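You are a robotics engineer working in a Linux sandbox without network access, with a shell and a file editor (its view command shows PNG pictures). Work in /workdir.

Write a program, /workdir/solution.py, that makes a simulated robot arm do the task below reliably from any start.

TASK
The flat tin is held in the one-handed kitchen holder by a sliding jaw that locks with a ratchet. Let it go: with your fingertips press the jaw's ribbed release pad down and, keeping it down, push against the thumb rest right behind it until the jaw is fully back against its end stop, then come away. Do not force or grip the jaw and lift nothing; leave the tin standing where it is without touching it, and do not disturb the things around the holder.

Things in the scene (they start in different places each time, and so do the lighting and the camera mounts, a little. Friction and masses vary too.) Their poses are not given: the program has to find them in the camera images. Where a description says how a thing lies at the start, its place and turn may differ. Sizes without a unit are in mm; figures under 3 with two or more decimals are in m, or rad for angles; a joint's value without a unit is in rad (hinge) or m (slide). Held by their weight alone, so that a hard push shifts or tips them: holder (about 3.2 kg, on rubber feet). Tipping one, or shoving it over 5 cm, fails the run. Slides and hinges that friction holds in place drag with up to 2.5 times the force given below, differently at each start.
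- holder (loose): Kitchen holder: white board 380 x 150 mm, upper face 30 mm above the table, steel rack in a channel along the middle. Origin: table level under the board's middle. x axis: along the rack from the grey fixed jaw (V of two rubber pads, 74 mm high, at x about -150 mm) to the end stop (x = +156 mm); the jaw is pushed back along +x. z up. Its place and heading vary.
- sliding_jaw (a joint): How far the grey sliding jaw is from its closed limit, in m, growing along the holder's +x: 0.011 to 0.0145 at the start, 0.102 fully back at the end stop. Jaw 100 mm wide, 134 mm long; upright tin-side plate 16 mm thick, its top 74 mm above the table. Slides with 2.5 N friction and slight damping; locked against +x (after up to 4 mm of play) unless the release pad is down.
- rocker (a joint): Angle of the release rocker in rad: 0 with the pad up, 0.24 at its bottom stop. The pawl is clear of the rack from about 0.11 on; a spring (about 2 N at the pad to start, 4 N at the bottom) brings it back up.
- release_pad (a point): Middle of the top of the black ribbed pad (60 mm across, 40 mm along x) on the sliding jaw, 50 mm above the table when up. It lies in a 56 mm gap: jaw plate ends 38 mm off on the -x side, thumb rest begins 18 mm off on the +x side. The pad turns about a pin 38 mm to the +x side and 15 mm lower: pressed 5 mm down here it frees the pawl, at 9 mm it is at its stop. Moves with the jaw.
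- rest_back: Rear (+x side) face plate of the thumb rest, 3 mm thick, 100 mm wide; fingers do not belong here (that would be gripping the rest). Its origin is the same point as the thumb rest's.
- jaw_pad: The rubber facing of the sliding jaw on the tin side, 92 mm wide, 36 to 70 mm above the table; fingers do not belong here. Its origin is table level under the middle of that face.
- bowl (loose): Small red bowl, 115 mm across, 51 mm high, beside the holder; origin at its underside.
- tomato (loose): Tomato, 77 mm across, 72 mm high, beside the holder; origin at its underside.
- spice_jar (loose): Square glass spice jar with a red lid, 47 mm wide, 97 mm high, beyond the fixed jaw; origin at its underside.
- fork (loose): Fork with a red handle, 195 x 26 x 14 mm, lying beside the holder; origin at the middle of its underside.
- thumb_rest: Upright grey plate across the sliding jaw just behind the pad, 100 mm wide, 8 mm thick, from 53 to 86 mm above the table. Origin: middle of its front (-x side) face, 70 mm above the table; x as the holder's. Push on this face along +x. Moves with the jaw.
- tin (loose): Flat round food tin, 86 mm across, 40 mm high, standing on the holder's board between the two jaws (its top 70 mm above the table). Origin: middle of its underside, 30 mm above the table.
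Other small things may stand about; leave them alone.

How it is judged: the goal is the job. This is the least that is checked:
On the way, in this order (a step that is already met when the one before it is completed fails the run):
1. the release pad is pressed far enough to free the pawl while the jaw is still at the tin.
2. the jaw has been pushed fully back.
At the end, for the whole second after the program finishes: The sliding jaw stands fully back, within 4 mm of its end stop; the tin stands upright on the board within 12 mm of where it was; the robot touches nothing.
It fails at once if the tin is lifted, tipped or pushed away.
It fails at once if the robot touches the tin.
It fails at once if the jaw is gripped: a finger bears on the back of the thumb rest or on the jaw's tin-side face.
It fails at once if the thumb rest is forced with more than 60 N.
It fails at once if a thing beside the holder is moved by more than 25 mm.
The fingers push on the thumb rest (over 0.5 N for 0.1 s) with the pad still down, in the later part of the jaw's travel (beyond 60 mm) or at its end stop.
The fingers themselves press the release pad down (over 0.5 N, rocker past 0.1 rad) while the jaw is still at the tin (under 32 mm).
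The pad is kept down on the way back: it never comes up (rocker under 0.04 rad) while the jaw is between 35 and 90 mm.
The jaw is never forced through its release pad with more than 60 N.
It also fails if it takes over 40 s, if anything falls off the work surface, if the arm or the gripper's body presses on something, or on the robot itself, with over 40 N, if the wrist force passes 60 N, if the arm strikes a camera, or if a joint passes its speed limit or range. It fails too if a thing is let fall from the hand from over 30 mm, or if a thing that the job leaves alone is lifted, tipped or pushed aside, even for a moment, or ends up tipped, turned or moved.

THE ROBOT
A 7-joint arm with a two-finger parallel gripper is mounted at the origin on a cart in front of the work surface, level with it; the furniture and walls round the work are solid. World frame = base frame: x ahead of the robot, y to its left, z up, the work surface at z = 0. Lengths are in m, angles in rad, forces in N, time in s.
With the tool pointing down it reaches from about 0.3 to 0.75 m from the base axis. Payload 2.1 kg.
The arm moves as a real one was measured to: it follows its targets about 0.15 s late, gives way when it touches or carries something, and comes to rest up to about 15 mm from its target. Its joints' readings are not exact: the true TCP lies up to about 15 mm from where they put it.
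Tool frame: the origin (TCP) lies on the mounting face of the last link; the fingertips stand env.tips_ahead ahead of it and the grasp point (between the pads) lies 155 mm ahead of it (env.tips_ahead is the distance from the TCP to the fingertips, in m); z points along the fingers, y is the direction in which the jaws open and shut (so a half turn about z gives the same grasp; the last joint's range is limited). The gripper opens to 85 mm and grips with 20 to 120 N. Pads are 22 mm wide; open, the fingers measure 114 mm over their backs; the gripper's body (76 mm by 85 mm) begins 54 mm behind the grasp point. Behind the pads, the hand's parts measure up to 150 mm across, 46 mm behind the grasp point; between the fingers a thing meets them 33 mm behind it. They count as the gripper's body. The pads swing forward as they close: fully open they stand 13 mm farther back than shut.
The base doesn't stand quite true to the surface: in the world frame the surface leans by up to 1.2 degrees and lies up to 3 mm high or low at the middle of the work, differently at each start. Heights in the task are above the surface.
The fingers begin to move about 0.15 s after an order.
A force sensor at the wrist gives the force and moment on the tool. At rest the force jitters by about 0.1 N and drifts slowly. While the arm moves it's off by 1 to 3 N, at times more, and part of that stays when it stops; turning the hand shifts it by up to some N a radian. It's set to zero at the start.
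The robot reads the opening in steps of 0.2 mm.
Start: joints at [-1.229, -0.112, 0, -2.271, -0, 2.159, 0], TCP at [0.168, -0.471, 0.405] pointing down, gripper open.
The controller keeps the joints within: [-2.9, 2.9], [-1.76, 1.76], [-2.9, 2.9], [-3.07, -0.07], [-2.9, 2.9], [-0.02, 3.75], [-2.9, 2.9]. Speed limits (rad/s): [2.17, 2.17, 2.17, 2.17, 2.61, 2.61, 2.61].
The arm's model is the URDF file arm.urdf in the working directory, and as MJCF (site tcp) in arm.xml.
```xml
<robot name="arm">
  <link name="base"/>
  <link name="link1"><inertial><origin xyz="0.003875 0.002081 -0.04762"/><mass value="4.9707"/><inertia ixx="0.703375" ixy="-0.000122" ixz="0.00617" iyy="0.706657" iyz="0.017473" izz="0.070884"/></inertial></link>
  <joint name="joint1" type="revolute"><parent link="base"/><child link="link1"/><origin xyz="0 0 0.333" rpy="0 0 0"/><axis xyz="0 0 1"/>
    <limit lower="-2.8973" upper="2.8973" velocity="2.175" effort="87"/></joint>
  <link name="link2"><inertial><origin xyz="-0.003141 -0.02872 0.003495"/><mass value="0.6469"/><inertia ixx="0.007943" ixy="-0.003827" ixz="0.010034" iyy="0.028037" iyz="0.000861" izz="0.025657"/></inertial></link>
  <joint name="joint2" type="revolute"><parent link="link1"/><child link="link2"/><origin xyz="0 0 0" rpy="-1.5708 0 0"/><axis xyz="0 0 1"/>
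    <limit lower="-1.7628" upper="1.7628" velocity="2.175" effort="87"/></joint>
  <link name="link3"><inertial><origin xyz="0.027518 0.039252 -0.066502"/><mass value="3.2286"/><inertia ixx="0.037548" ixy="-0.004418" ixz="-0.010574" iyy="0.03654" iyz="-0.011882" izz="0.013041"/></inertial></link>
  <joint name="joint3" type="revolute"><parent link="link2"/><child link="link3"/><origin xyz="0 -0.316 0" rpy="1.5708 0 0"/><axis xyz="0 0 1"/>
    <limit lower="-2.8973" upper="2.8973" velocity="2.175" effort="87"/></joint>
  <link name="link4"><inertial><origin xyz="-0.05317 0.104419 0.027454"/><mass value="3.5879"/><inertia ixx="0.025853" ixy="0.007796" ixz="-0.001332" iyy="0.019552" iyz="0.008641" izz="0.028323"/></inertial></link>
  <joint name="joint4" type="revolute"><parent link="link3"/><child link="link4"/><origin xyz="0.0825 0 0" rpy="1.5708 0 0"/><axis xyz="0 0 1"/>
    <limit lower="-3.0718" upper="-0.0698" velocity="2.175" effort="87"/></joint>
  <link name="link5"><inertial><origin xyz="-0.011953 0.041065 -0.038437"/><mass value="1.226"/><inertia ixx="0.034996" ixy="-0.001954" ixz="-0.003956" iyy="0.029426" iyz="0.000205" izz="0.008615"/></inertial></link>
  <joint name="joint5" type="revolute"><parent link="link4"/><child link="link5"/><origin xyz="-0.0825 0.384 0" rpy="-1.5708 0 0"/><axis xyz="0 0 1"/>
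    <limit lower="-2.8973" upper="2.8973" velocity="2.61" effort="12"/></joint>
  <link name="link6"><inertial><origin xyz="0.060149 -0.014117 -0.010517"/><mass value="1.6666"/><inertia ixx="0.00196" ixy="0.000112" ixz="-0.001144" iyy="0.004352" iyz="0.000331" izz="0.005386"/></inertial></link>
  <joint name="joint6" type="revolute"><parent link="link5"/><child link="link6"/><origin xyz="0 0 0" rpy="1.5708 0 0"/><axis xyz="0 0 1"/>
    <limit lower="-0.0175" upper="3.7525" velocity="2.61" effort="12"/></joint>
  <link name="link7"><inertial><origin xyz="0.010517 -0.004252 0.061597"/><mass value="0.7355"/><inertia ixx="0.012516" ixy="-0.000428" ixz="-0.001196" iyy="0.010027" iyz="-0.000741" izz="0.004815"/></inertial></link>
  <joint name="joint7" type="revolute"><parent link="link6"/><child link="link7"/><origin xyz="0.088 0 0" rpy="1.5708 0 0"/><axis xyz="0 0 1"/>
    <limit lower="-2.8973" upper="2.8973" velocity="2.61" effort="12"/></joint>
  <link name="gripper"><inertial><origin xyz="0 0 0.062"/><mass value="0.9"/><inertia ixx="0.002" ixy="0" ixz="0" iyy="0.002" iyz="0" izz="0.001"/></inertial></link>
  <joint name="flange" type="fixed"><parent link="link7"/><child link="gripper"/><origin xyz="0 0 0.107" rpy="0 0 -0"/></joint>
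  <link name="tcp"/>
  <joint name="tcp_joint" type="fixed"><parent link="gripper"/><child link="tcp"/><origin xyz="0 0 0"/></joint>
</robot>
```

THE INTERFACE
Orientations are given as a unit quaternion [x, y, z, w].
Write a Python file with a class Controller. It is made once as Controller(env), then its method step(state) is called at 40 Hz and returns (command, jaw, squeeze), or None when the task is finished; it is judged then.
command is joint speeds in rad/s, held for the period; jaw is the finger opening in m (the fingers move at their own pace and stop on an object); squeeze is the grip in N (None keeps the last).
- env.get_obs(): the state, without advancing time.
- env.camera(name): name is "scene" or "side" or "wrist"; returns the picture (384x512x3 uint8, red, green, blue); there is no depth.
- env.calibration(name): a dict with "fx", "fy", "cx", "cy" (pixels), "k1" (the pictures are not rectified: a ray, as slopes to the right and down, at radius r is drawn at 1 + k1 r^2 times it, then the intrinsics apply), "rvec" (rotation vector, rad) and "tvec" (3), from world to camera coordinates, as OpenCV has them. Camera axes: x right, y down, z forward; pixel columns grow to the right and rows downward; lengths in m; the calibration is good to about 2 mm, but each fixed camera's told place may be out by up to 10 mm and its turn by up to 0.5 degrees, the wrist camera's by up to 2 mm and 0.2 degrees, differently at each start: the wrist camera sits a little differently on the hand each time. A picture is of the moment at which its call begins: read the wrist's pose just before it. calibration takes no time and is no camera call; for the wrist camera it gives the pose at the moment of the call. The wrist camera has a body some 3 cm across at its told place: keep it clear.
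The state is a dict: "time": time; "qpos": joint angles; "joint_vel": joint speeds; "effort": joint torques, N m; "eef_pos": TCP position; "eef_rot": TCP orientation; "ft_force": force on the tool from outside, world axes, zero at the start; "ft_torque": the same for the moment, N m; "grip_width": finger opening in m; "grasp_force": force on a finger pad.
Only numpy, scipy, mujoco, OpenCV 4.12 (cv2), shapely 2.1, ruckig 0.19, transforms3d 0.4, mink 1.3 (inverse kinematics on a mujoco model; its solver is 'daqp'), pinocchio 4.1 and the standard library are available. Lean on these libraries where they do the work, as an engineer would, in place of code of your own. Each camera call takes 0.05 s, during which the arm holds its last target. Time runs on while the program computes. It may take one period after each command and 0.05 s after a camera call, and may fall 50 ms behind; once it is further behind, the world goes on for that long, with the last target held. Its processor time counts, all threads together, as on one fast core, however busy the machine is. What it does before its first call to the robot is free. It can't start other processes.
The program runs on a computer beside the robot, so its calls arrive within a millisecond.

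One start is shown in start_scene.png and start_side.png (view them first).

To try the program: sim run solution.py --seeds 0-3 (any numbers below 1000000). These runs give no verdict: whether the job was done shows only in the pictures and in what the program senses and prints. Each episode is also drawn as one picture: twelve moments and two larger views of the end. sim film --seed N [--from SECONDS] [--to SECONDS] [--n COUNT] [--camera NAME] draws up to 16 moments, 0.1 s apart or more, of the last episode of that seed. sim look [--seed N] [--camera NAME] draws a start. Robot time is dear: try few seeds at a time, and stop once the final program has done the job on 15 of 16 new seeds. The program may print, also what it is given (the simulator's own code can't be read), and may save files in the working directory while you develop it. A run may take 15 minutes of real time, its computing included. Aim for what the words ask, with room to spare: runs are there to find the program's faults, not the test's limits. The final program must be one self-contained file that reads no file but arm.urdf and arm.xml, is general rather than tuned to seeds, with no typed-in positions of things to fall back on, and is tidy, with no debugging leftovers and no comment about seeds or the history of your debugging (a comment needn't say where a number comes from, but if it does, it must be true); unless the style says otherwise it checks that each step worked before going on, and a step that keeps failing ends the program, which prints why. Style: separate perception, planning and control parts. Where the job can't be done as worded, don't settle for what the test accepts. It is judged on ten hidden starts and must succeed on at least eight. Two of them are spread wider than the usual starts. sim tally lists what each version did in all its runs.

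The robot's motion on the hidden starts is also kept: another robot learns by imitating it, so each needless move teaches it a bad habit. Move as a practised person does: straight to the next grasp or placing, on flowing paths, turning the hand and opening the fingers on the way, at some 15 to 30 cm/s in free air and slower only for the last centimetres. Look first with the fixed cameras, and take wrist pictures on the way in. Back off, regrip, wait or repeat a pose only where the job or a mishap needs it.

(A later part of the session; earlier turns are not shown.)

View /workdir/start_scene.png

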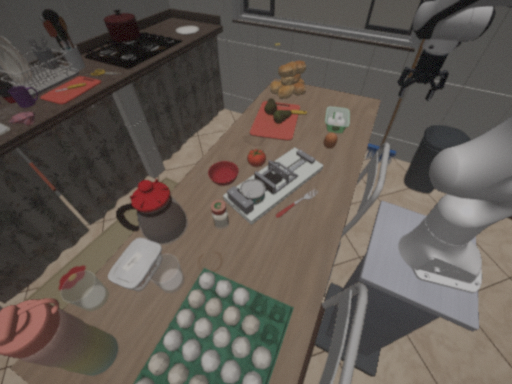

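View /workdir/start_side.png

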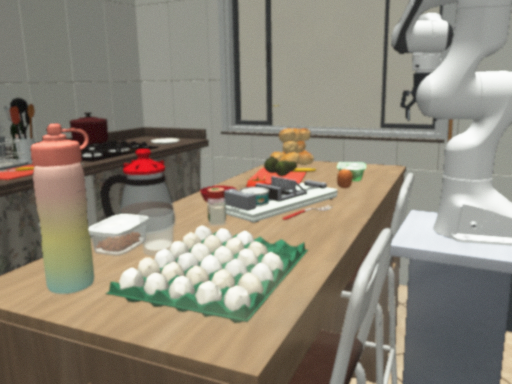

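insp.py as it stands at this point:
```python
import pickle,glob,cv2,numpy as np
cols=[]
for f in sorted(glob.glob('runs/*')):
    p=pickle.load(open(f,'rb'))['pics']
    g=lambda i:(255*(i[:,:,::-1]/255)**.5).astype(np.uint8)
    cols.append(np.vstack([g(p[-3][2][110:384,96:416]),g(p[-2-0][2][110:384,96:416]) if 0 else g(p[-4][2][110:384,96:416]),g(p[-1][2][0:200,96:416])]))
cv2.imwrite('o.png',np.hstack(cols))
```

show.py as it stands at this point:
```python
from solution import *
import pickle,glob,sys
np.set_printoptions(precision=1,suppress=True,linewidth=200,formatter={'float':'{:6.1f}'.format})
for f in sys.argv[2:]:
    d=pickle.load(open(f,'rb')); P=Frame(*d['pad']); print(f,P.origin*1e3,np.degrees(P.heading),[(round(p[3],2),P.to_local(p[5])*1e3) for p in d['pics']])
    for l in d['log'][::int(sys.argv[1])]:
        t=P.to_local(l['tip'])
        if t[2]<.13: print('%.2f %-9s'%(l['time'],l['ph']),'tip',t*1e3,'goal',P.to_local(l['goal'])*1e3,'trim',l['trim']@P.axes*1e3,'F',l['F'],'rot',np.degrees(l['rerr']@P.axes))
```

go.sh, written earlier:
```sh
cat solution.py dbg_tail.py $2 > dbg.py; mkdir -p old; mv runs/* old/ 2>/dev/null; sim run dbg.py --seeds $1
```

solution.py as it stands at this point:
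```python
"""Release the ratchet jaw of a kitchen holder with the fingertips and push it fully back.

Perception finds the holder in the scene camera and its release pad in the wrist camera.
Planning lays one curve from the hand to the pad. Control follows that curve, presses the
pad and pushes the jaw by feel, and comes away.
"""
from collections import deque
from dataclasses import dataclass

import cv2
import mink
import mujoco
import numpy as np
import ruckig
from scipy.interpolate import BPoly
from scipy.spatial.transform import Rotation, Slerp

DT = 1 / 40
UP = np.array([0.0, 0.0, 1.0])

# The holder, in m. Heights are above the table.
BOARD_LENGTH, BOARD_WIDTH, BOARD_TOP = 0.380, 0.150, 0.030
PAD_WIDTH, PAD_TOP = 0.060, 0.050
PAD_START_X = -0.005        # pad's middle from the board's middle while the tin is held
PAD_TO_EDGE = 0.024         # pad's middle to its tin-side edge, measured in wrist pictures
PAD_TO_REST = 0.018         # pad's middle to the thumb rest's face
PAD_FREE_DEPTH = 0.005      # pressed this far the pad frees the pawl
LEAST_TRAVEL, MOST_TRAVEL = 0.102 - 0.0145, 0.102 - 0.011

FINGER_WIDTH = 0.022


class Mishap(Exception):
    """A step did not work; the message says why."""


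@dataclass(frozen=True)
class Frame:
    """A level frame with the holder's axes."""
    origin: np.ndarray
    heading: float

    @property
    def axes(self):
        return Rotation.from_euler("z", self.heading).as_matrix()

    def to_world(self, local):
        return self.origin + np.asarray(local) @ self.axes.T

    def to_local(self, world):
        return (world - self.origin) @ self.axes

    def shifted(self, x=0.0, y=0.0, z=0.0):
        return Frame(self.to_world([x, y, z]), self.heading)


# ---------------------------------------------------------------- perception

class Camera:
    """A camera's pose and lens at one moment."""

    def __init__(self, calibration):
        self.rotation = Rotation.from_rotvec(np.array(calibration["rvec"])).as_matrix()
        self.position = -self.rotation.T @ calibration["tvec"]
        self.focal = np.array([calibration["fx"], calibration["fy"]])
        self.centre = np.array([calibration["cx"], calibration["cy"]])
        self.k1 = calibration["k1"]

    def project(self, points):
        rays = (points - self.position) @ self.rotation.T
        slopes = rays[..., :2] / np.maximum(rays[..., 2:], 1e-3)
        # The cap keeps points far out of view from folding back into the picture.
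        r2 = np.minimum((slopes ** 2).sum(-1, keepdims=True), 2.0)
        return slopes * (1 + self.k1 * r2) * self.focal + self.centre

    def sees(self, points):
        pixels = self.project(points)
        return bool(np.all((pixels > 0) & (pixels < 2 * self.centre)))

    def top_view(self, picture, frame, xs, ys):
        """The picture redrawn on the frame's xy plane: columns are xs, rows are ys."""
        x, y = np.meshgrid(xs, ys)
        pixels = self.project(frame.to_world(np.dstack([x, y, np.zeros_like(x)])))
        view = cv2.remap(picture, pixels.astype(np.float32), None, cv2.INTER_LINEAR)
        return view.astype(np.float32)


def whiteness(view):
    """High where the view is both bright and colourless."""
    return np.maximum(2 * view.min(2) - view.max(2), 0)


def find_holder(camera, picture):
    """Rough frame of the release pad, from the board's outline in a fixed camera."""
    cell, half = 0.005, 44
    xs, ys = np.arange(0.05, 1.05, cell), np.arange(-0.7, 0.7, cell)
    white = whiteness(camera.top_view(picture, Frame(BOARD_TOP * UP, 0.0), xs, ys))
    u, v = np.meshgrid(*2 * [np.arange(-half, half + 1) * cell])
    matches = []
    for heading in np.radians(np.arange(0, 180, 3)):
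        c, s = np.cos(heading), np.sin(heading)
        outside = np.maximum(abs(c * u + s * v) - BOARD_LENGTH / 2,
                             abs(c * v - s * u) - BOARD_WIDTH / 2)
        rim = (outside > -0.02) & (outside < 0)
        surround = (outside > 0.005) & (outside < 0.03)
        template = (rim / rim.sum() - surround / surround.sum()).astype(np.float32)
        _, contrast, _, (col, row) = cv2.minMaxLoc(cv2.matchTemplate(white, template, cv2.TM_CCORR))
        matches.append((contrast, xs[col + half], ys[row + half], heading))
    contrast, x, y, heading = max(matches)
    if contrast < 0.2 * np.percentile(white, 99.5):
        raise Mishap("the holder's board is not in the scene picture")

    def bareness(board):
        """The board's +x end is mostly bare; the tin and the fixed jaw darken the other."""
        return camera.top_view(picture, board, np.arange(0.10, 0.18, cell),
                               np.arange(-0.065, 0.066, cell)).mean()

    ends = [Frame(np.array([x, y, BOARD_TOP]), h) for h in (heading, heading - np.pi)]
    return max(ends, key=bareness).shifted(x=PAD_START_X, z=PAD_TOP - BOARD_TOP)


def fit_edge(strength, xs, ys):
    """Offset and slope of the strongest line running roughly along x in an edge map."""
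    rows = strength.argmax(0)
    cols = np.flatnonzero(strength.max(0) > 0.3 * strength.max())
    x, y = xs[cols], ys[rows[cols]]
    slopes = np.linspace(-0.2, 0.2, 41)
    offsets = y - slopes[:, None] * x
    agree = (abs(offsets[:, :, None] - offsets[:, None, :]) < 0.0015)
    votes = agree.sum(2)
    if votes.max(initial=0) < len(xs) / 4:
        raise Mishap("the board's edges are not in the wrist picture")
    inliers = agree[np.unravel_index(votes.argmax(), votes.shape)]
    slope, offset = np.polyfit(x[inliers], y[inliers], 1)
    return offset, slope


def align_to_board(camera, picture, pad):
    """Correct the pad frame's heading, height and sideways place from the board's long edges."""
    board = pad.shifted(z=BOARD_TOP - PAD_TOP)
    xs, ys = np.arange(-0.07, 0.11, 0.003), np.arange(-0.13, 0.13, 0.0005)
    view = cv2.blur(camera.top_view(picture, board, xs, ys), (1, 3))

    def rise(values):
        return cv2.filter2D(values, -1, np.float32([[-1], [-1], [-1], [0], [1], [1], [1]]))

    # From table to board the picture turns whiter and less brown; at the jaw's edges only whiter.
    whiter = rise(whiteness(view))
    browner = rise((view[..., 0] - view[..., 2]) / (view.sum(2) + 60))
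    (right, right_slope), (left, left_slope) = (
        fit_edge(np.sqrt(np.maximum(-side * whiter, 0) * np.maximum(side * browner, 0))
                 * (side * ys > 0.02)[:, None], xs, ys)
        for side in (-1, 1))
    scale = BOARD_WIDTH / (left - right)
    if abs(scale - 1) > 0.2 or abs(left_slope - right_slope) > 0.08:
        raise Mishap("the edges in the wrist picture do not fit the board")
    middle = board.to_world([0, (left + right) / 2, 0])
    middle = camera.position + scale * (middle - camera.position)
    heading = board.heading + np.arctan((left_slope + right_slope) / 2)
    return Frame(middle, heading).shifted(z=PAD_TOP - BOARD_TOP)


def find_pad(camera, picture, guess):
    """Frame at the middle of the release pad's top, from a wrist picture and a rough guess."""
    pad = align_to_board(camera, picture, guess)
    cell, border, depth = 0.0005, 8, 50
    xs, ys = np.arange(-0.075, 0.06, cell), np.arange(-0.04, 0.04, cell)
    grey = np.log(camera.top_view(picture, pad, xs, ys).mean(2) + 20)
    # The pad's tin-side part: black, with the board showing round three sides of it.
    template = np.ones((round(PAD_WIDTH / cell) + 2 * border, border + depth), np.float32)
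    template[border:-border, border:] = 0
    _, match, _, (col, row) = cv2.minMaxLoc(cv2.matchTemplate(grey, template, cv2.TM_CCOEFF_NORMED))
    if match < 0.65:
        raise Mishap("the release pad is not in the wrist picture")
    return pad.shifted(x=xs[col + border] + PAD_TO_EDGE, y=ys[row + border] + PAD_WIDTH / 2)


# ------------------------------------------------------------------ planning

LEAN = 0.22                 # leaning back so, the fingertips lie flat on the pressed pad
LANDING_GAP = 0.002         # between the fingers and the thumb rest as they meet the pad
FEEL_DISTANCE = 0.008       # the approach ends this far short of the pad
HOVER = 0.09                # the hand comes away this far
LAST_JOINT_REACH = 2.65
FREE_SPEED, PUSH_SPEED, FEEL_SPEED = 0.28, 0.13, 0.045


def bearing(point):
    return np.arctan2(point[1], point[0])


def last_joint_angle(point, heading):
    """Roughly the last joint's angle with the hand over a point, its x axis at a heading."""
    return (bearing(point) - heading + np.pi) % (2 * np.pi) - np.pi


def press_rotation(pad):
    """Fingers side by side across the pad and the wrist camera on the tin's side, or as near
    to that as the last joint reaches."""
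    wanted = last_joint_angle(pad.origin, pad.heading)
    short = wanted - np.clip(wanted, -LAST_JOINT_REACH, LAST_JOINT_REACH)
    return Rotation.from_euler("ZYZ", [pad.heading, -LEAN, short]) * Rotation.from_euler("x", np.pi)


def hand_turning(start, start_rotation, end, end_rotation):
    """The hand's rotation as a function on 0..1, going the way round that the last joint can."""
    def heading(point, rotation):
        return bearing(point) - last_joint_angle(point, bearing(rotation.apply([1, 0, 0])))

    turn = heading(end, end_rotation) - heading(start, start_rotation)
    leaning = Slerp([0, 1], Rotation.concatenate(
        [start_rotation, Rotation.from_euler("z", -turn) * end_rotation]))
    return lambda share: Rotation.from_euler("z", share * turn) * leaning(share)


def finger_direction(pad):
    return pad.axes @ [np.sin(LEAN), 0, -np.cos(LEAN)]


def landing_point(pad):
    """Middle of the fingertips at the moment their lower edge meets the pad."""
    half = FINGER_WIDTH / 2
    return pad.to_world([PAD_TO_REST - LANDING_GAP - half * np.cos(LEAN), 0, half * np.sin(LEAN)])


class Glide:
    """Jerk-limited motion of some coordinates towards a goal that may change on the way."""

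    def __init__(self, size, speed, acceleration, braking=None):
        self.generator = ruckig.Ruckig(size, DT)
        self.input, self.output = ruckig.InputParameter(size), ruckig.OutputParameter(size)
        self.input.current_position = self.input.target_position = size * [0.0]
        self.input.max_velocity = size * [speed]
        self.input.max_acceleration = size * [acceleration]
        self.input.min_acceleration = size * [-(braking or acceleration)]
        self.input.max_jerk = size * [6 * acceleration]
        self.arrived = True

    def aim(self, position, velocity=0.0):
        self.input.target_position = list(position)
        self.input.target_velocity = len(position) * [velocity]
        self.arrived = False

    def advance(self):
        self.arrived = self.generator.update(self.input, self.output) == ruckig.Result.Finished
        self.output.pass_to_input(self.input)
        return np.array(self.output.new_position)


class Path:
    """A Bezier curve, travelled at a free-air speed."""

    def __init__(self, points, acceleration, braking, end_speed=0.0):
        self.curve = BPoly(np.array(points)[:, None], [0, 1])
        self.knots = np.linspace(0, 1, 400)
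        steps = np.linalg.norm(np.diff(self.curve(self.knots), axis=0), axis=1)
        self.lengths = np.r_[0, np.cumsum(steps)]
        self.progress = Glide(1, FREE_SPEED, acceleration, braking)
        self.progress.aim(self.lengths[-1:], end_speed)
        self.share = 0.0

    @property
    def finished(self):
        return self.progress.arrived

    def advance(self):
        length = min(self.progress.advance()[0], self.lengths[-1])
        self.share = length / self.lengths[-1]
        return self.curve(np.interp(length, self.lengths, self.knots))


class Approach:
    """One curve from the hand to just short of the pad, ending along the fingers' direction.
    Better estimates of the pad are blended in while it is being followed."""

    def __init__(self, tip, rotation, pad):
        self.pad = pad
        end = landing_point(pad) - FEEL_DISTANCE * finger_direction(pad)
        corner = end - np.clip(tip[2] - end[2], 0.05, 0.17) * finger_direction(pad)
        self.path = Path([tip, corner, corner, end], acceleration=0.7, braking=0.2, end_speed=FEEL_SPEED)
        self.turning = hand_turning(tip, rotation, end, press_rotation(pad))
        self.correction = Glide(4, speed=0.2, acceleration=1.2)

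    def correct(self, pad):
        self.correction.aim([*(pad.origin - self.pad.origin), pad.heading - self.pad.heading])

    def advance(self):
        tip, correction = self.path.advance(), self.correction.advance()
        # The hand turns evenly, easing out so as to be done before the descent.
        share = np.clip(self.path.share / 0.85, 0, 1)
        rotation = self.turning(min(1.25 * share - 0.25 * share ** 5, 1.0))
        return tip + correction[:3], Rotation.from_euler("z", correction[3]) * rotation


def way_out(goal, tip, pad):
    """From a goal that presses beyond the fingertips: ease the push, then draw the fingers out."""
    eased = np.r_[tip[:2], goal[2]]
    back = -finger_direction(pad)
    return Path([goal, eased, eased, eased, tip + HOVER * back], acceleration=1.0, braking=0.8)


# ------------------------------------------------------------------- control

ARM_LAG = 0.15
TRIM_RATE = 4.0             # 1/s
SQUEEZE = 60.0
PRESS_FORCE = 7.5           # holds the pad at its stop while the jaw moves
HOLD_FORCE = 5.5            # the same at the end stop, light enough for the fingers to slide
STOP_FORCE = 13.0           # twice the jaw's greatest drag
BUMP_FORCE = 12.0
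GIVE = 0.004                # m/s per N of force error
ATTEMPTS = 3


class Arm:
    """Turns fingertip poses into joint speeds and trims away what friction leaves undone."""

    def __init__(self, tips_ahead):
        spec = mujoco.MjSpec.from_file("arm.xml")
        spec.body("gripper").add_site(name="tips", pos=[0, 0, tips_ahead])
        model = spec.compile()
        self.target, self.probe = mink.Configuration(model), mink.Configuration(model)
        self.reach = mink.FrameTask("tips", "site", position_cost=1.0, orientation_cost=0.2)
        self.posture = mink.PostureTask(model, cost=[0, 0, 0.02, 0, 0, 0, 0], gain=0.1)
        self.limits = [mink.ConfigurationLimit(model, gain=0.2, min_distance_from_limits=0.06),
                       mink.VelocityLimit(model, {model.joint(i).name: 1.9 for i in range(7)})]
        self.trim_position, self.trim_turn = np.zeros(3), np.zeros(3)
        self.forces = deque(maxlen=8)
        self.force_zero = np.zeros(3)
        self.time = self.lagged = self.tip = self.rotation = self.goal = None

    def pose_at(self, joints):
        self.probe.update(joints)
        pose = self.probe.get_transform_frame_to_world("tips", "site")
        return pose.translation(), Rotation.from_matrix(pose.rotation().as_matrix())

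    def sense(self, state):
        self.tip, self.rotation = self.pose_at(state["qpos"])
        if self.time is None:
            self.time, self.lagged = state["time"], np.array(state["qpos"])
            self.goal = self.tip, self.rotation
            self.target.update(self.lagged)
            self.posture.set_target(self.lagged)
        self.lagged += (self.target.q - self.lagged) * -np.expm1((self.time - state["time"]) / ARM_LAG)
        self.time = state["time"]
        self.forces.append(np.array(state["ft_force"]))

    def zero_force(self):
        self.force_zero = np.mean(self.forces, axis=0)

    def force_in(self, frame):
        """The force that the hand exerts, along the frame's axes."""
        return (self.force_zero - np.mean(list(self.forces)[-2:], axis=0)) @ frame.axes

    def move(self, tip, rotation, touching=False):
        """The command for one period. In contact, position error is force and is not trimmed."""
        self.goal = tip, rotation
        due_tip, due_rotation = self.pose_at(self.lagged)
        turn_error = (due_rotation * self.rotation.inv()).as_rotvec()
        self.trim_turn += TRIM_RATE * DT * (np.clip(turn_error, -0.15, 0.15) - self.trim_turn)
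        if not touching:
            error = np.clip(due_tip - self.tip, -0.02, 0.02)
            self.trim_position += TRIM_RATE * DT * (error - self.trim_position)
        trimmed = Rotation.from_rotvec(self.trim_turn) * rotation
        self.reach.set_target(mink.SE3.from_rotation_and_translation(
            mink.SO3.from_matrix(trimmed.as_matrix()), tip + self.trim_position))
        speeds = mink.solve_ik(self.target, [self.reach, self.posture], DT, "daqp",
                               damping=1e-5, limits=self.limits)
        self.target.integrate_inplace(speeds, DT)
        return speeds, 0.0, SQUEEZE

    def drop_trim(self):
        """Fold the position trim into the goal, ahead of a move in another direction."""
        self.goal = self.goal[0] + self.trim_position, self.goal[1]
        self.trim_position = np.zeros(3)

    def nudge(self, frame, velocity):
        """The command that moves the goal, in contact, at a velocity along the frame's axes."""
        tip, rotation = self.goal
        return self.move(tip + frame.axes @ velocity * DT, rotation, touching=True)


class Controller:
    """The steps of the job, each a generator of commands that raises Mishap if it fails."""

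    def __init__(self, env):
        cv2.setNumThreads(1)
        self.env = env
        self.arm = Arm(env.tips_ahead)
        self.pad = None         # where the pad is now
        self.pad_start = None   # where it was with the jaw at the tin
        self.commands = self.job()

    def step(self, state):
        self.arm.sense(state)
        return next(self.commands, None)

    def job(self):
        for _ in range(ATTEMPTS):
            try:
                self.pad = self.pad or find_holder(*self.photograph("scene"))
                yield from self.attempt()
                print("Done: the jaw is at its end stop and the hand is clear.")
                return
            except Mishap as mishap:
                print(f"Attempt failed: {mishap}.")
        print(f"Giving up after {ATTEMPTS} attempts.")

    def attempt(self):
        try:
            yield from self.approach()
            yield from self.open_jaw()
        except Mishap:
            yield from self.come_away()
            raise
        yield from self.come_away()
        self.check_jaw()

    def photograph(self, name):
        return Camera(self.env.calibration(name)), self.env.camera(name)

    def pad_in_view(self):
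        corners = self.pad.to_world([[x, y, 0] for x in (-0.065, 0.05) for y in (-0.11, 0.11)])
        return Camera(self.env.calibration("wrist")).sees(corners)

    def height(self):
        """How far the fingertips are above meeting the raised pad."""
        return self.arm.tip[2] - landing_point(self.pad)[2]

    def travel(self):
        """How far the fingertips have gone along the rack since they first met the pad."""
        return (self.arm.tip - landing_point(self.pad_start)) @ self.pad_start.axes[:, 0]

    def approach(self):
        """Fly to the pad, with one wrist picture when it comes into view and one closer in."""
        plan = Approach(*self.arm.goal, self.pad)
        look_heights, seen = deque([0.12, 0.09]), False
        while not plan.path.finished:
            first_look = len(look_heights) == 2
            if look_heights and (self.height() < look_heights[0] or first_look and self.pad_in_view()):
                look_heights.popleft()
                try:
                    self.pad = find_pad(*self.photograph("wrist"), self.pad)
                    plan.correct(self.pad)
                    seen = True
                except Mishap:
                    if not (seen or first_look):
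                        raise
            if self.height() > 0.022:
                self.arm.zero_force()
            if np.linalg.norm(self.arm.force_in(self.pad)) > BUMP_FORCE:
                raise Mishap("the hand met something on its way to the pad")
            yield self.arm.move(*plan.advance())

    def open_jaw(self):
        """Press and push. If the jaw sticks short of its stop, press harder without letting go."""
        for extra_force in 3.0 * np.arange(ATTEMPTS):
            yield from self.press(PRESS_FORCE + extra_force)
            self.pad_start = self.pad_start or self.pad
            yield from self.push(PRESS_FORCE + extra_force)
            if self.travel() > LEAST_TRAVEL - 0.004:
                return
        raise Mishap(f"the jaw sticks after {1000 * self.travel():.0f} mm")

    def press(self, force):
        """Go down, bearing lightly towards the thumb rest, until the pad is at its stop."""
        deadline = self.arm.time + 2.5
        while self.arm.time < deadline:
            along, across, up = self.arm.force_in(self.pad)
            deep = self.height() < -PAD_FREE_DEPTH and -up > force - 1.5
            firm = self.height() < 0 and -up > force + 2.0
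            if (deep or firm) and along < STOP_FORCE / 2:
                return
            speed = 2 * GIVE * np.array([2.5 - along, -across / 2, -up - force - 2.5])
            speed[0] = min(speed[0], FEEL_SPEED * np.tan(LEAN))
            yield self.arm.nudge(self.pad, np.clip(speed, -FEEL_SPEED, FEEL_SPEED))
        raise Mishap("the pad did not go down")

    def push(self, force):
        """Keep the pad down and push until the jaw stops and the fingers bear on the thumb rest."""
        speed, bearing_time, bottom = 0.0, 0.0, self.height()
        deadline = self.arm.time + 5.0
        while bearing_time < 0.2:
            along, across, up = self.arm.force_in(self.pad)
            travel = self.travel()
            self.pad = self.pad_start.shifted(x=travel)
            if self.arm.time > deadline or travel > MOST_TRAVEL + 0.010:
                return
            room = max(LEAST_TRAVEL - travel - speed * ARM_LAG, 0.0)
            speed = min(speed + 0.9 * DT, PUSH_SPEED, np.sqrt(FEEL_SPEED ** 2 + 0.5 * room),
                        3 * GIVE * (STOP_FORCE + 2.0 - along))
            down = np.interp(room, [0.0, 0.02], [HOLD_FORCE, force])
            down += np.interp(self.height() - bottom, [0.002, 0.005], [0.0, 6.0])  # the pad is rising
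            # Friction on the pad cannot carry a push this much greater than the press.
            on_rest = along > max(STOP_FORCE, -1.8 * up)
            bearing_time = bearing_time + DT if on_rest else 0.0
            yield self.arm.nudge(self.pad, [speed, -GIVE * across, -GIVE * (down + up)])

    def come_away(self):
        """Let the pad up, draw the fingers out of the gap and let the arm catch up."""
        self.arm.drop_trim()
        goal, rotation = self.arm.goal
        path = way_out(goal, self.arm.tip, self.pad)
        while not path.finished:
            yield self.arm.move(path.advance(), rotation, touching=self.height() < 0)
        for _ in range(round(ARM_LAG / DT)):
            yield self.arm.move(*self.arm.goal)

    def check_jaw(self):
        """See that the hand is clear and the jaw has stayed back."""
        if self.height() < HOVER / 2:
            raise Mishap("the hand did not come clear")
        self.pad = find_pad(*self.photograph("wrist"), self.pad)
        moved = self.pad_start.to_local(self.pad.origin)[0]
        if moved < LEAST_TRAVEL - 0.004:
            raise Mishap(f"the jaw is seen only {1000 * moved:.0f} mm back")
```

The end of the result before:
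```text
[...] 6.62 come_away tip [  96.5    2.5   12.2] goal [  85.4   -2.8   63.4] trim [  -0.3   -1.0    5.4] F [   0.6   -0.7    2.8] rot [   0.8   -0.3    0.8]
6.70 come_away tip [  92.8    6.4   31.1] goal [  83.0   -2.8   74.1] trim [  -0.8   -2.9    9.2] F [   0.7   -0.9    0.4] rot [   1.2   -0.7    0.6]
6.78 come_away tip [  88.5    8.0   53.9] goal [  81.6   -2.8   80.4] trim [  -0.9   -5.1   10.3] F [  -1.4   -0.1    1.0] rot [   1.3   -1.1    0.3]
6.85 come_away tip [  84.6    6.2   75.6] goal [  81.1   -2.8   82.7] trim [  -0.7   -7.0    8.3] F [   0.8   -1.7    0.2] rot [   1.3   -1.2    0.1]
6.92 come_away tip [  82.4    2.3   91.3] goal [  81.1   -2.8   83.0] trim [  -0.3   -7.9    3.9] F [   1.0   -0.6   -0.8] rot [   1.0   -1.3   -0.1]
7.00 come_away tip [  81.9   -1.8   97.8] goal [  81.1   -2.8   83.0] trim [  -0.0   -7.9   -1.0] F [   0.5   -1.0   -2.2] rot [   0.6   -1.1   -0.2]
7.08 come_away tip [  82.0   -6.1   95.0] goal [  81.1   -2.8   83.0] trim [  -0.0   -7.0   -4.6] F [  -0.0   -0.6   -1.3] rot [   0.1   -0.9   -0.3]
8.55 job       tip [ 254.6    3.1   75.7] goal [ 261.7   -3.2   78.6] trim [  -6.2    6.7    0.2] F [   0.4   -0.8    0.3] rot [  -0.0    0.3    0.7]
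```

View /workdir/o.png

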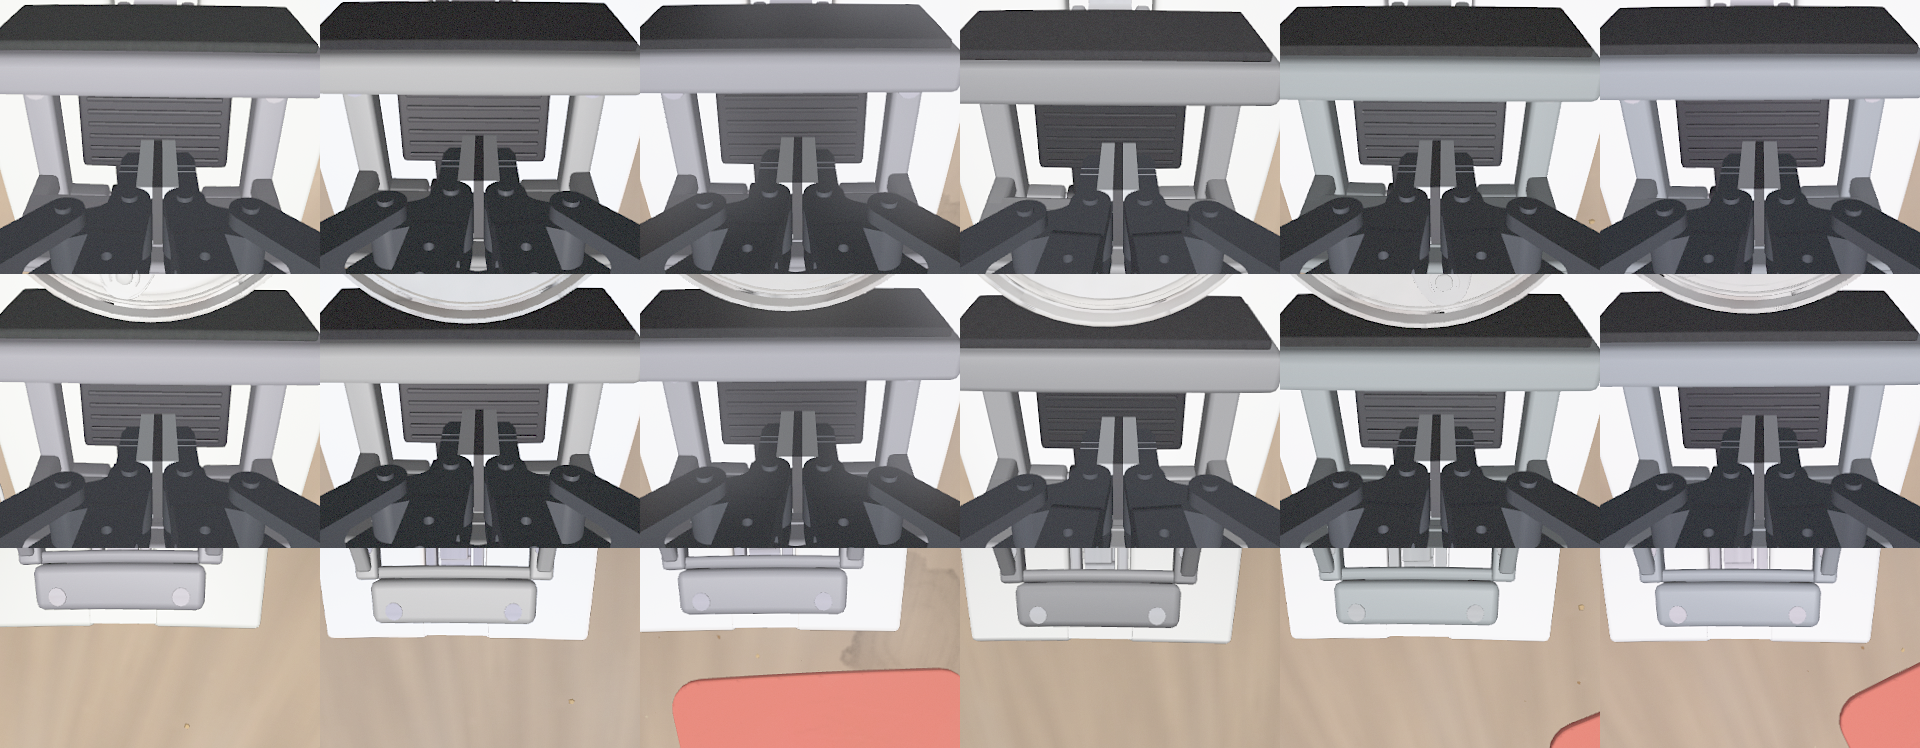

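```bash
cd /workdir; python - <<'E'
s=open('solution.py').read()
def rep(a,b):
    global s
    assert a in s,a
    s=s.replace(a,b)
a=s.index("    def drop_trim"); b=s.index("    def nudge")
s=s[:a]+'''    def trim_for_rising(self):
        """Friction draws the hand towards the base going down and away from it going up, so
        reverse that part of the trim. The goal takes up the change and the target stays put."""
        tip, rotation = self.goal
        outward = np.r_[tip[:2], 0] / np.linalg.norm(tip[:2])
        trim = -(self.trim_position @ outward) * outward
        self.goal = tip + self.trim_position - trim, rotation
        self.trim_position = trim

'''+s[b:]
rep("self.arm.drop_trim()","self.arm.trim_for_rising()")
rep("rotation, touching=self.height() < 0)","rotation, hold_trim=True)")
rep("yield self.arm.move(*self.arm.goal)","yield self.arm.move(*self.arm.goal, hold_trim=True)")
rep("touching=","hold_trim="); rep("if not touching:","if not hold_trim:")
rep("The command for one period. In contact, position error is force and is not trimmed.","The command for one period. Hold the position trim where contact causes the error.")
rep("acceleration=1.0, braking=0.8)","acceleration=0.8, braking=0.5)")
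rep("speed = 2 * GIVE * np.array([2.5 - along, -across / 2, -up - force - 2.5])","speed = GIVE * np.array([2.0, 1.0, 1.25]) * [2.5 - along, -across, -up - force - 2.5]")
rep("""            if self.arm.time > deadline or travel > MOST_TRAVEL + 0.010:
                return
""","""            if self.arm.time > deadline:
                raise Mishap("the end stop was not felt")
            if travel > MOST_TRAVEL + 0.010:    # any further would shove the holder
                return
""")
rep("if self.travel() > LEAST_TRAVEL - 0.004:","if self.travel() > LEAST_TRAVEL - 0.002:")
rep("""                yield from self.attempt()
                print("Done: the jaw is at its end stop and the hand is clear.")
""","""                yield from self.attempt()
                print(f"Done: the jaw has gone {1000 * self.jaw_moved():.0f} mm back to its end stop.")
""")
rep("""        moved = self.pad_start.to_local(self.pad.origin)[0]
        if moved < LEAST_TRAVEL - 0.004:
            raise Mishap(f"the jaw is seen only {1000 * moved:.0f} mm back")
""","""        if self.jaw_moved() < LEAST_TRAVEL - 0.003:
            raise Mishap(f"the jaw is seen only {1000 * self.jaw_moved():.0f} mm back")
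""")
rep("    def approach(self):","""    def jaw_moved(self):
        return self.pad_start.to_local(self.pad.origin)[0]

    def approach(self):""")
open('solution.py','w').write(s)
E
# fault 1: first attempt's wrist fix is 22 mm off (lands on the thumb rest's top)
cat > f1.py <<'E'

_fp=find_pad; _n=[0]
def find_pad(*a):
    _n[0]+=1; p=_fp(*a); return p.shifted(x=.022) if _n[0]<=2 else p
E
# fault 2: both wrist looks fail at first; then the first press stops too shallow and the push starts without downforce
cat > f2.py <<'E'

_fp=find_pad; _n=[0]
def find_pad(*a):
    _n[0]+=1
    if _n[0]<=2: raise Mishap('injected')
    return _fp(*a)
_D=Controller
class Controller(_D):
    def press(s,f):
        print('press',f,s.arm.time)
        if f>8: yield from super().press(f)
    def push(s,f):
        yield from super().push(f if f>8 else 0.); print('travel',s.travel())
E
sh go.sh 8-8 f1.py; sh go.sh 9-9 f2.py; sh go.sh 10-11 insp_tail.py; python insp.py; python show.py 3 runs/* | grep -v 'insp\|approach'
```

View /workdir/o.png

```text
seed 8: ran (10.72 s)
  peaks (forces smoothed over 0.04 s; joint_speed as a share of its limit): {'wrist_N': 18.68, 'joint_speed': 0.45}
  printed:
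    Attempt failed: the hand met something on its way to the pad.
    Done: the jaw has gone 91 mm back to its end stop.
    runs/r_1799216418709210414.pkl
seed 8 drawn, picture: /workdir/pics/film_24_8.png
1 run
seed 9: ran (11.2 s)
  peaks (forces smoothed over 0.04 s; joint_speed as a share of its limit): {'wrist_N': 18.4, 'joint_speed': 0.34}
  printed:
    Attempt failed: injected.
    press 7.5 5.725
    travel 0.004836603832699388
    press 10.5 6.25
    travel 0.09370562124058686
    Done: the jaw has gone 91 mm back to its end stop.
    runs/r_1799216433929295594.pkl
seed 9 drawn, picture: /workdir/pics/film_25_9.png
1 run
seed 10: ran (9.5 s)
  peaks (forces smoothed over 0.04 s; joint_speed as a share of its limit): {'wrist_N': 16.92, 'joint_speed': 0.57}
  printed:
    travel 91.7 h -6.2
    Done: the jaw has gone 90 mm back to its end stop.
    seen [ 9.02214699e+01 -3.13784015e+00  1.61592065e-02]
    runs/r_1799216449746820683.pkl
seed 11: ran (9.8 s)
  peaks (forces smoothed over 0.04 s; joint_speed as a share of its limit): {'wrist_N': 16.69, 'joint_speed': 0.63}
  printed:
    travel 92.2 h -5.6
    Done: the jaw has gone 91 mm back to its end stop.
    seen [90.93128895 -3.70392787  0.61351083]
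    runs/r_1799216449329071061.pkl
seed 10 drawn, picture: /workdir/pics/film_27_10.png
seed 11 drawn, picture: /workdir/pics/film_27_11.png
2 run
runs/r_1799216449329071061.pkl [ 512.7  -32.8   46.5] -139.8005760629145 [(0.0, array([ 546.5,  112.0,  184.1])), (2.35, array([  39.6,    0.1,  153.0])), (2.77, array([   4.1,   -6.5,   89.1])), (4.03, array([   2.4,    0.2,   -3.7])), (5.75, array([  97.5,   -3.5,   -3.2])), (6.97, array([  80.0,   -3.0,   83.9])), (8.45, array([ 257.6,   -7.9,   84.0]))]
3.45 press     tip [   3.3   -0.0   14.6] goal [   4.3   -0.2    6.8] trim [  -2.0    5.2    0.3] F [   0.1   -0.2   -0.1] rot [  -0.5   -0.2    0.1]
3.52 press     tip [   4.1   -0.1   10.9] goal [   5.0   -0.2    3.5] trim [  -2.0    5.2    0.3] F [  -0.4   -0.1   -0.4] rot [  -0.3   -0.1    0.3]
3.60 press     tip [   4.4   -0.0    8.4] goal [   5.8   -0.2    0.1] trim [  -2.0    5.2    0.3] F [  -0.6    0.0   -0.2] rot [  -0.2   -0.1    0.3]
3.67 press     tip [   4.4    0.1    6.2] goal [   6.5   -0.3   -3.2] trim [  -2.0    5.2    0.3] F [   0.6    1.0   -1.5] rot [  -0.1    0.0    0.3]
3.75 press     tip [   3.9    0.2    4.4] goal [   7.3   -0.8   -6.1] trim [  -2.0    5.2    0.3] F [   1.3    1.4   -2.3] rot [   0.0    0.2    0.3]
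3.83 press     tip [   3.4    0.2    2.4] goal [   7.7   -1.1   -9.0] trim [  -2.0    5.2    0.3] F [   2.0    0.7   -2.2] rot [   0.1    0.4    0.2]
3.90 press     tip [   3.0    0.1    0.1] goal [   7.5   -1.3  -11.7] trim [  -2.0    5.2    0.3] F [   2.9    0.9   -2.7] rot [   0.2    0.5    0.2]
3.98 press     tip [   2.6    0.2   -2.2] goal [   7.1   -1.6  -14.2] trim [  -2.0    5.2    0.3] F [   3.3    1.1   -3.8] rot [   0.3    0.6    0.1]
4.10 push      tip [   2.4    0.4   -3.5] goal [   8.6   -2.1  -14.0] trim [  -2.0    5.2    0.3] F [   1.7    2.8  -13.7] rot [   0.3    0.6    0.1]
4.17 push      tip [   2.4    0.3   -3.5] goal [  15.4   -3.2  -12.5] trim [  -2.0    5.2    0.3] F [   0.6    3.7  -12.4] rot [   0.3    0.6    0.1]
4.25 push      tip [   2.4    0.3   -3.5] goal [  25.1   -4.3  -11.0] trim [  -2.0    5.2    0.3] F [   1.6    3.3  -13.1] rot [   0.3    0.6    0.1]
4.33 push      tip [   3.1    0.2   -3.5] goal [  34.3   -5.1   -9.5] trim [  -2.0    5.2    0.3] F [   5.9    2.3  -11.3] rot [   0.3    0.6    0.0]
4.40 push      tip [   7.0    0.1   -3.5] goal [  41.3   -5.5   -8.4] trim [  -2.0    5.2    0.3] F [   7.5    1.9  -11.6] rot [   0.3    0.4   -0.1]
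4.47 push      tip [  14.8   -0.2   -3.4] goal [  48.3   -6.4   -7.4] trim [  -2.0    5.2    0.3] F [   7.0    3.2  -10.6] rot [   0.2    0.1   -0.4]
4.55 push      tip [  24.0   -0.5   -3.4] goal [  56.6   -7.3   -6.8] trim [  -2.0    5.2    0.3] F [   5.5    3.3   -8.9] rot [   0.1   -0.2   -0.8]
4.62 push      tip [  32.8   -1.0   -3.4] goal [  65.2   -8.3   -6.7] trim [  -2.0    5.2    0.3] F [   5.1    3.2   -7.8] rot [   0.1   -0.3   -1.1]
4.70 push      tip [  41.1   -1.4   -3.4] goal [  74.0   -8.9   -6.8] trim [  -2.0    5.2    0.3] F [   5.2    1.8   -7.2] rot [   0.3   -0.3   -1.3]
4.78 push      tip [  49.4   -1.7   -3.5] goal [  82.4   -9.5   -6.9] trim [  -2.0    5.2    0.3] F [   6.3    2.2   -7.2] rot [   0.4   -0.3   -1.4]
4.85 push      tip [  58.0   -2.1   -3.6] goal [  90.4  -10.0   -6.9] trim [  -2.0    5.2    0.3] F [   6.0    1.3   -7.4] rot [   0.5   -0.2   -1.2]
4.92 push      tip [  66.8   -2.4   -3.6] goal [  97.5  -10.4   -6.8] trim [  -2.0    5.2    0.3] F [   5.7    1.3   -7.0] rot [   0.4   -0.2   -1.1]
5.00 push      tip [  75.4   -2.8   -3.7] goal [ 103.3  -10.3   -6.6] trim [  -2.0    5.2    0.3] F [   4.4   -0.7   -7.1] rot [   0.4   -0.1   -0.8]
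5.08 push      tip [  83.4   -3.0   -3.7] goal [ 107.5  -10.3   -6.3] trim [  -2.0    5.2    0.3] F [   4.0    0.6   -6.6] rot [   0.3   -0.0   -0.6]
5.15 push      tip [  90.1   -3.3   -3.7] goal [ 110.9  -10.8   -6.0] trim [  -2.0    5.2    0.3] F [   5.0    1.5   -6.5] rot [   0.3    0.0   -0.4]
5.22 push      tip [  94.8   -3.3   -3.6] goal [ 114.3  -11.1   -5.9] trim [  -2.0    5.2    0.3] F [   6.6    1.0   -5.3] rot [   0.3    0.2   -0.3]
5.30 push      tip [  97.2   -3.4   -3.2] goal [ 117.6  -11.1   -6.2] trim [  -2.0    5.2    0.3] F [   7.5   -0.2   -4.0] rot [   0.3    0.3   -0.1]
5.38 push      tip [  97.2   -3.5   -3.3] goal [ 121.0  -11.2   -6.7] trim [  -2.0    5.2    0.3] F [   9.1   -0.1   -4.5] rot [   0.5    0.7    0.0]
5.45 push      tip [  97.3   -3.5   -3.2] goal [ 124.3  -11.3   -6.9] trim [  -2.0    5.2    0.3] F [  11.5    0.7   -4.8] rot [   0.6    0.9    0.1]
5.53 push      tip [  97.4   -3.4   -3.2] goal [ 126.3  -11.7   -7.0] trim [  -2.0    5.2    0.3] F [  13.7    1.4   -5.1] rot [   0.7    1.1    0.2]
5.60 push      tip [  97.5   -3.5   -3.2] goal [ 126.4  -12.2   -7.2] trim [  -2.0    5.2    0.3] F [  15.2    1.7   -5.0] rot [   0.7    1.2    0.3]
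5.67 push      tip [  97.6   -3.5   -3.2] goal [ 125.8  -12.6   -7.5] trim [  -2.0    5.2    0.3] F [  15.9    1.4   -4.2] rot [   0.8    1.3    0.3]
5.75 come_away tip [  97.5   -3.5   -3.2] goal [ 120.2   -3.3   -7.4] trim [   3.1   -4.4    0.0] F [  15.5    0.7   -4.4] rot [   0.8    1.3    0.3]
5.88 come_away tip [  97.5   -3.6   -3.2] goal [ 119.4   -3.3   -7.4] trim [   3.1   -4.4    0.0] F [  14.9    0.2   -4.4] rot [   0.8    1.3    0.3]
5.95 come_away tip [  97.5   -3.6   -3.2] goal [ 115.9   -3.3   -7.4] trim [   3.1   -4.4    0.0] F [  14.7   -0.1   -4.4] rot [   0.8    1.3    0.3]
6.03 come_away tip [  97.4   -3.6   -3.2] goal [ 108.1   -3.4   -7.3] trim [   3.1   -4.4    0.0] F [  13.5   -0.7   -4.3] rot [   0.8    1.3    0.3]
6.10 come_away tip [  97.0   -3.6   -3.1] goal [  98.0   -3.5   -2.2] trim [   3.1   -4.4    0.0] F [   9.8   -1.2   -3.3] rot [   0.8    1.3    0.3]
6.17 come_away tip [  96.7   -3.6   -2.9] goal [  93.5   -3.5   12.6] trim [   3.1   -4.4    0.0] F [   4.9   -2.3   -1.7] rot [   0.7    1.1    0.4]
6.25 come_away tip [  96.3   -3.7   -1.9] goal [  89.8   -3.5   29.0] trim [   3.1   -4.4    0.0] F [   1.3   -2.7    3.5] rot [   0.3    0.5    0.5]
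6.33 come_away tip [  95.2   -3.6    2.8] goal [  86.4   -3.5   44.8] trim [   3.1   -4.4    0.0] F [  -0.2   -0.4    3.5] rot [  -0.1   -0.6    0.6]
6.40 come_away tip [  92.6   -2.6   13.1] goal [  83.5   -3.5   58.2] trim [   3.1   -4.4    0.0] F [  -1.7    0.7    2.4] rot [  -0.3   -1.6    0.7]
6.47 come_away tip [  87.7   -0.5   28.5] goal [  81.2   -3.5   68.8] trim [   3.1   -4.4    0.0] F [  -0.6    1.1    2.0] rot [  -0.2   -2.0    0.5]
6.55 come_away tip [  83.5    0.7   45.7] goal [  79.6   -3.5   76.7] trim [   3.1   -4.4    0.0] F [   0.6    0.6    0.4] rot [   0.1   -2.0    0.2]
6.62 come_away tip [  81.3    0.4   61.1] goal [  78.5   -3.5   81.9] trim [   3.1   -4.4    0.0] F [   1.1    1.2   -0.4] rot [   0.3   -1.7   -0.1]
6.70 come_away tip [  80.8   -0.5   72.7] goal [  78.0   -3.5   84.3] trim [   3.1   -4.4    0.0] F [   0.3    0.4   -0.0] rot [   0.4   -1.3   -0.2]
6.78 come_away tip [  80.6   -1.2   80.4] goal [  77.9   -3.5   84.7] trim [   3.1   -4.4    0.0] F [   0.3    0.4   -1.4] rot [   0.4   -1.0   -0.3]
6.85 come_away tip [  80.2   -1.8   83.9] goal [  77.9   -3.5   84.7] trim [   3.1   -4.4    0.0] F [   0.2    0.6   -0.8] rot [   0.3   -0.8   -0.3]
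6.92 come_away tip [  79.9   -2.4   84.3] goal [  77.9   -3.5   84.7] trim [   3.1   -4.4    0.0] F [  -0.1   -0.4   -0.6] rot [   0.1   -0.6   -0.2]
runs/r_1799216449746820683.pkl [ 523.6 -105.2   51.0] -120.0005448049011 [(0.0, array([ 494.8, -125.5,  179.5])), (2.2, array([  26.5,  -21.0,  149.7])), (2.6, array([   0.8,   -9.7,   89.3])), (3.88, array([   4.0,    1.0,   -4.4])), (5.5, array([  97.0,   -2.3,   -3.8])), (6.7, array([  78.9,   -4.9,   83.2])), (8.15, array([ 251.7,   -3.1,   80.6]))]
3.30 press     tip [   4.9    0.1   14.2] goal [   4.3   -0.3    6.8] trim [   0.7    5.9    0.2] F [  -0.3    0.8    0.0] rot [  -0.1   -0.3    0.0]
3.38 press     tip [   4.8    0.6   10.9] goal [   5.0   -0.4    3.5] trim [   0.7    5.9    0.2] F [   0.0   -0.2    0.2] rot [  -0.0   -0.1    0.1]
3.45 press     tip [   4.9    0.8    8.6] goal [   5.8   -0.4    0.1] trim [   0.7    5.9    0.2] F [   0.4   -0.1   -0.7] rot [  -0.0   -0.1    0.2]
3.52 press     tip [   4.9    1.0    6.4] goal [   6.5   -0.4   -3.3] trim [   0.7    5.9    0.2] F [   0.6    0.1   -1.1] rot [   0.0   -0.0    0.2]
3.60 press     tip [   4.8    1.1    4.2] goal [   7.1   -0.4   -6.3] trim [   0.7    5.9    0.2] F [   1.9    0.5   -2.6] rot [   0.1    0.1    0.3]
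3.67 press     tip [   4.3    1.1    1.9] goal [   7.2   -0.6   -8.8] trim [   0.7    5.9    0.2] F [   2.4    0.2   -3.5] rot [   0.1    0.2    0.4]
3.75 press     tip [   3.9    1.1   -0.5] goal [   7.3   -0.7  -11.0] trim [   0.7    5.9    0.2] F [   2.4    0.1   -4.4] rot [   0.1    0.3    0.4]
3.83 press     tip [   3.9    1.0   -2.9] goal [   7.4   -0.7  -13.1] trim [   0.7    5.9    0.2] F [   2.4    0.2   -4.5] rot [   0.2    0.3    0.4]
3.95 push      tip [   4.1    1.2   -4.4] goal [   9.1   -1.1  -13.4] trim [   0.7    5.9    0.2] F [   2.2    2.7  -11.2] rot [   0.2    0.2    0.3]
4.03 push      tip [   4.1    1.2   -4.4] goal [  15.8   -2.3  -12.2] trim [   0.7    5.9    0.2] F [   2.6    4.2  -11.7] rot [   0.3    0.2    0.3]
4.10 push      tip [   4.4    1.2   -4.5] goal [  25.6   -3.6  -10.8] trim [   0.7    5.9    0.2] F [   3.6    4.3  -12.2] rot [   0.2    0.2    0.2]
4.17 push      tip [   7.1    1.1   -4.5] goal [  35.0   -5.0   -9.1] trim [   0.7    5.9    0.2] F [   4.9    4.9  -13.9] rot [   0.2    0.1    0.1]
4.25 push      tip [  14.3    0.7   -4.4] goal [  43.6   -6.3   -7.7] trim [   0.7    5.9    0.2] F [   5.5    4.0  -11.1] rot [   0.1   -0.1   -0.3]
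4.33 push      tip [  25.2    0.2   -4.3] goal [  52.8   -7.5   -6.9] trim [   0.7    5.9    0.2] F [   4.0    3.7   -9.8] rot [   0.1   -0.4   -1.0]
4.40 push      tip [  36.7   -0.3   -4.2] goal [  62.6   -8.3   -6.7] trim [   0.7    5.9    0.2] F [   3.1    2.5   -8.1] rot [   0.0   -0.5   -1.5]
4.47 push      tip [  47.2   -0.8   -4.2] goal [  72.1   -8.8   -6.6] trim [   0.7    5.9    0.2] F [   2.2    1.4   -7.3] rot [   0.1   -0.5   -1.7]
4.55 push      tip [  57.0   -1.2   -4.2] goal [  80.6   -9.4   -6.6] trim [   0.7    5.9    0.2] F [   2.5    1.8   -7.7] rot [   0.1   -0.4   -1.6]
4.62 push      tip [  66.5   -1.5   -4.2] goal [  87.7   -9.5   -6.6] trim [   0.7    5.9    0.2] F [   2.6   -0.3   -7.2] rot [   0.2   -0.3   -1.3]
4.70 push      tip [  75.6   -1.9   -4.2] goal [  93.4   -9.7   -6.4] trim [   0.7    5.9    0.2] F [   2.2    0.8   -6.0] rot [   0.3   -0.1   -1.0]
4.78 push      tip [  83.6   -2.2   -4.2] goal [  97.7   -9.9   -6.4] trim [   0.7    5.9    0.2] F [   2.8    1.0   -5.9] rot [   0.3   -0.0   -0.7]
4.85 push      tip [  90.0   -2.4   -4.2] goal [ 101.0  -10.0   -6.1] trim [   0.7    5.9    0.2] F [   2.9   -0.1   -6.6] rot [   0.3    0.1   -0.5]
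4.92 push      tip [  94.0   -2.3   -4.2] goal [ 104.4  -10.3   -5.8] trim [   0.7    5.9    0.2] F [   6.5    2.0   -6.8] rot [   0.3    0.2   -0.3]
5.00 push      tip [  94.2   -2.4   -4.0] goal [ 107.8  -10.7   -5.7] trim [   0.7    5.9    0.2] F [   5.7    0.4   -5.1] rot [   0.5    0.3   -0.0]
5.08 push      tip [  94.9   -2.3   -4.0] goal [ 111.2  -10.7   -5.8] trim [   0.7    5.9    0.2] F [   6.9    0.2   -5.5] rot [   0.5    0.4    0.1]
5.15 push      tip [  96.5   -2.2   -3.8] goal [ 114.5  -10.9   -5.8] trim [   0.7    5.9    0.2] F [   7.9    1.0   -5.4] rot [   0.5    0.4    0.2]
5.22 push      tip [  96.7   -2.2   -3.8] goal [ 117.7  -11.4   -5.7] trim [   0.7    5.9    0.2] F [  11.0    1.3   -6.3] rot [   0.6    0.5    0.3]
5.30 push      tip [  96.9   -2.3   -3.9] goal [ 119.6  -11.9   -5.6] trim [   0.7    5.9    0.2] F [  13.5    1.4   -6.3] rot [   0.6    0.6    0.3]
5.38 push      tip [  97.0   -2.3   -3.8] goal [ 119.6  -12.3   -5.5] trim [   0.7    5.9    0.2] F [  15.4    1.3   -5.6] rot [   0.7    0.7    0.4]
5.45 push      tip [  97.0   -2.3   -3.9] goal [ 118.8  -12.6   -5.5] trim [   0.7    5.9    0.2] F [  15.9    1.1   -5.2] rot [   0.7    0.7    0.4]
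5.58 come_away tip [  96.9   -2.3   -3.9] goal [ 118.5   -1.1   -5.4] trim [   0.6   -5.7    0.0] F [  15.1    0.6   -5.4] rot [   0.7    0.7    0.4]
5.65 come_away tip [  97.0   -2.3   -3.9] goal [ 117.1   -1.2   -5.4] trim [   0.6   -5.7    0.0] F [  14.5    0.6   -5.4] rot [   0.7    0.7    0.4]
5.72 come_away tip [  96.9   -2.3   -3.8] goal [ 112.3   -1.5   -5.4] trim [   0.6   -5.7    0.0] F [  14.0    0.4   -5.4] rot [   0.7    0.7    0.4]
5.80 come_away tip [  96.7   -2.3   -3.9] goal [ 103.1   -2.0   -4.9] trim [   0.6   -5.7    0.0] F [  11.9   -0.2   -5.5] rot [   0.7    0.7    0.4]
5.88 come_away tip [  96.4   -2.4   -3.9] goal [  95.3   -2.3    5.1] trim [   0.6   -5.7    0.0] F [   7.4   -1.4   -5.3] rot [   0.7    0.7    0.5]
5.95 come_away tip [  95.7   -2.3   -3.7] goal [  91.4   -2.3   20.6] trim [   0.6   -5.7    0.0] F [   0.2   -1.9   -3.2] rot [   0.7    0.6    0.7]
6.03 come_away tip [  95.2   -2.4   -1.4] goal [  87.8   -2.3   36.7] trim [   0.6   -5.7    0.0] F [  -1.2   -0.3   -0.5] rot [   0.4    0.3    0.8]
6.10 come_away tip [  93.7   -1.9    6.1] goal [  84.5   -2.3   51.3] trim [   0.6   -5.7    0.0] F [  -1.7    1.3    1.1] rot [   0.1   -0.3    0.9]
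6.17 come_away tip [  90.2   -0.2   19.9] goal [  81.9   -2.3   63.3] trim [   0.6   -5.7    0.0] F [  -2.2   -0.4    2.0] rot [   0.1   -0.9    1.0]
6.25 come_away tip [  85.7    1.3   37.5] goal [  79.9   -2.3   72.5] trim [   0.6   -5.7    0.0] F [  -0.7   -1.1    0.5] rot [   0.3   -1.2    0.7]
6.33 come_away tip [  82.2    1.2   54.9] goal [  78.4   -2.3   79.0] trim [   0.6   -5.7    0.0] F [   0.3   -0.8    0.5] rot [   0.5   -1.3    0.3]
6.40 come_away tip [  80.4   -0.3   68.7] goal [  77.6   -2.3   82.8] trim [   0.6   -5.7    0.0] F [  -0.0   -0.5   -0.6] rot [   0.7   -1.2   -0.1]
6.47 come_away tip [  79.9   -2.0   77.8] goal [  77.4   -2.3   83.9] trim [   0.6   -5.7    0.0] F [  -0.4   -0.1   -2.0] rot [   0.6   -1.1   -0.4]
6.55 come_away tip [  79.8   -3.3   82.5] goal [  77.3   -2.3   84.0] trim [   0.6   -5.7    0.0] F [  -0.5    0.4   -1.1] rot [   0.5   -0.9   -0.5]
6.62 come_away tip [  79.2   -4.2   83.5] goal [  77.3   -2.3   84.0] trim [   0.6   -5.7    0.0] F [  -0.2    0.0   -1.1] rot [   0.3   -0.7   -0.5]
```

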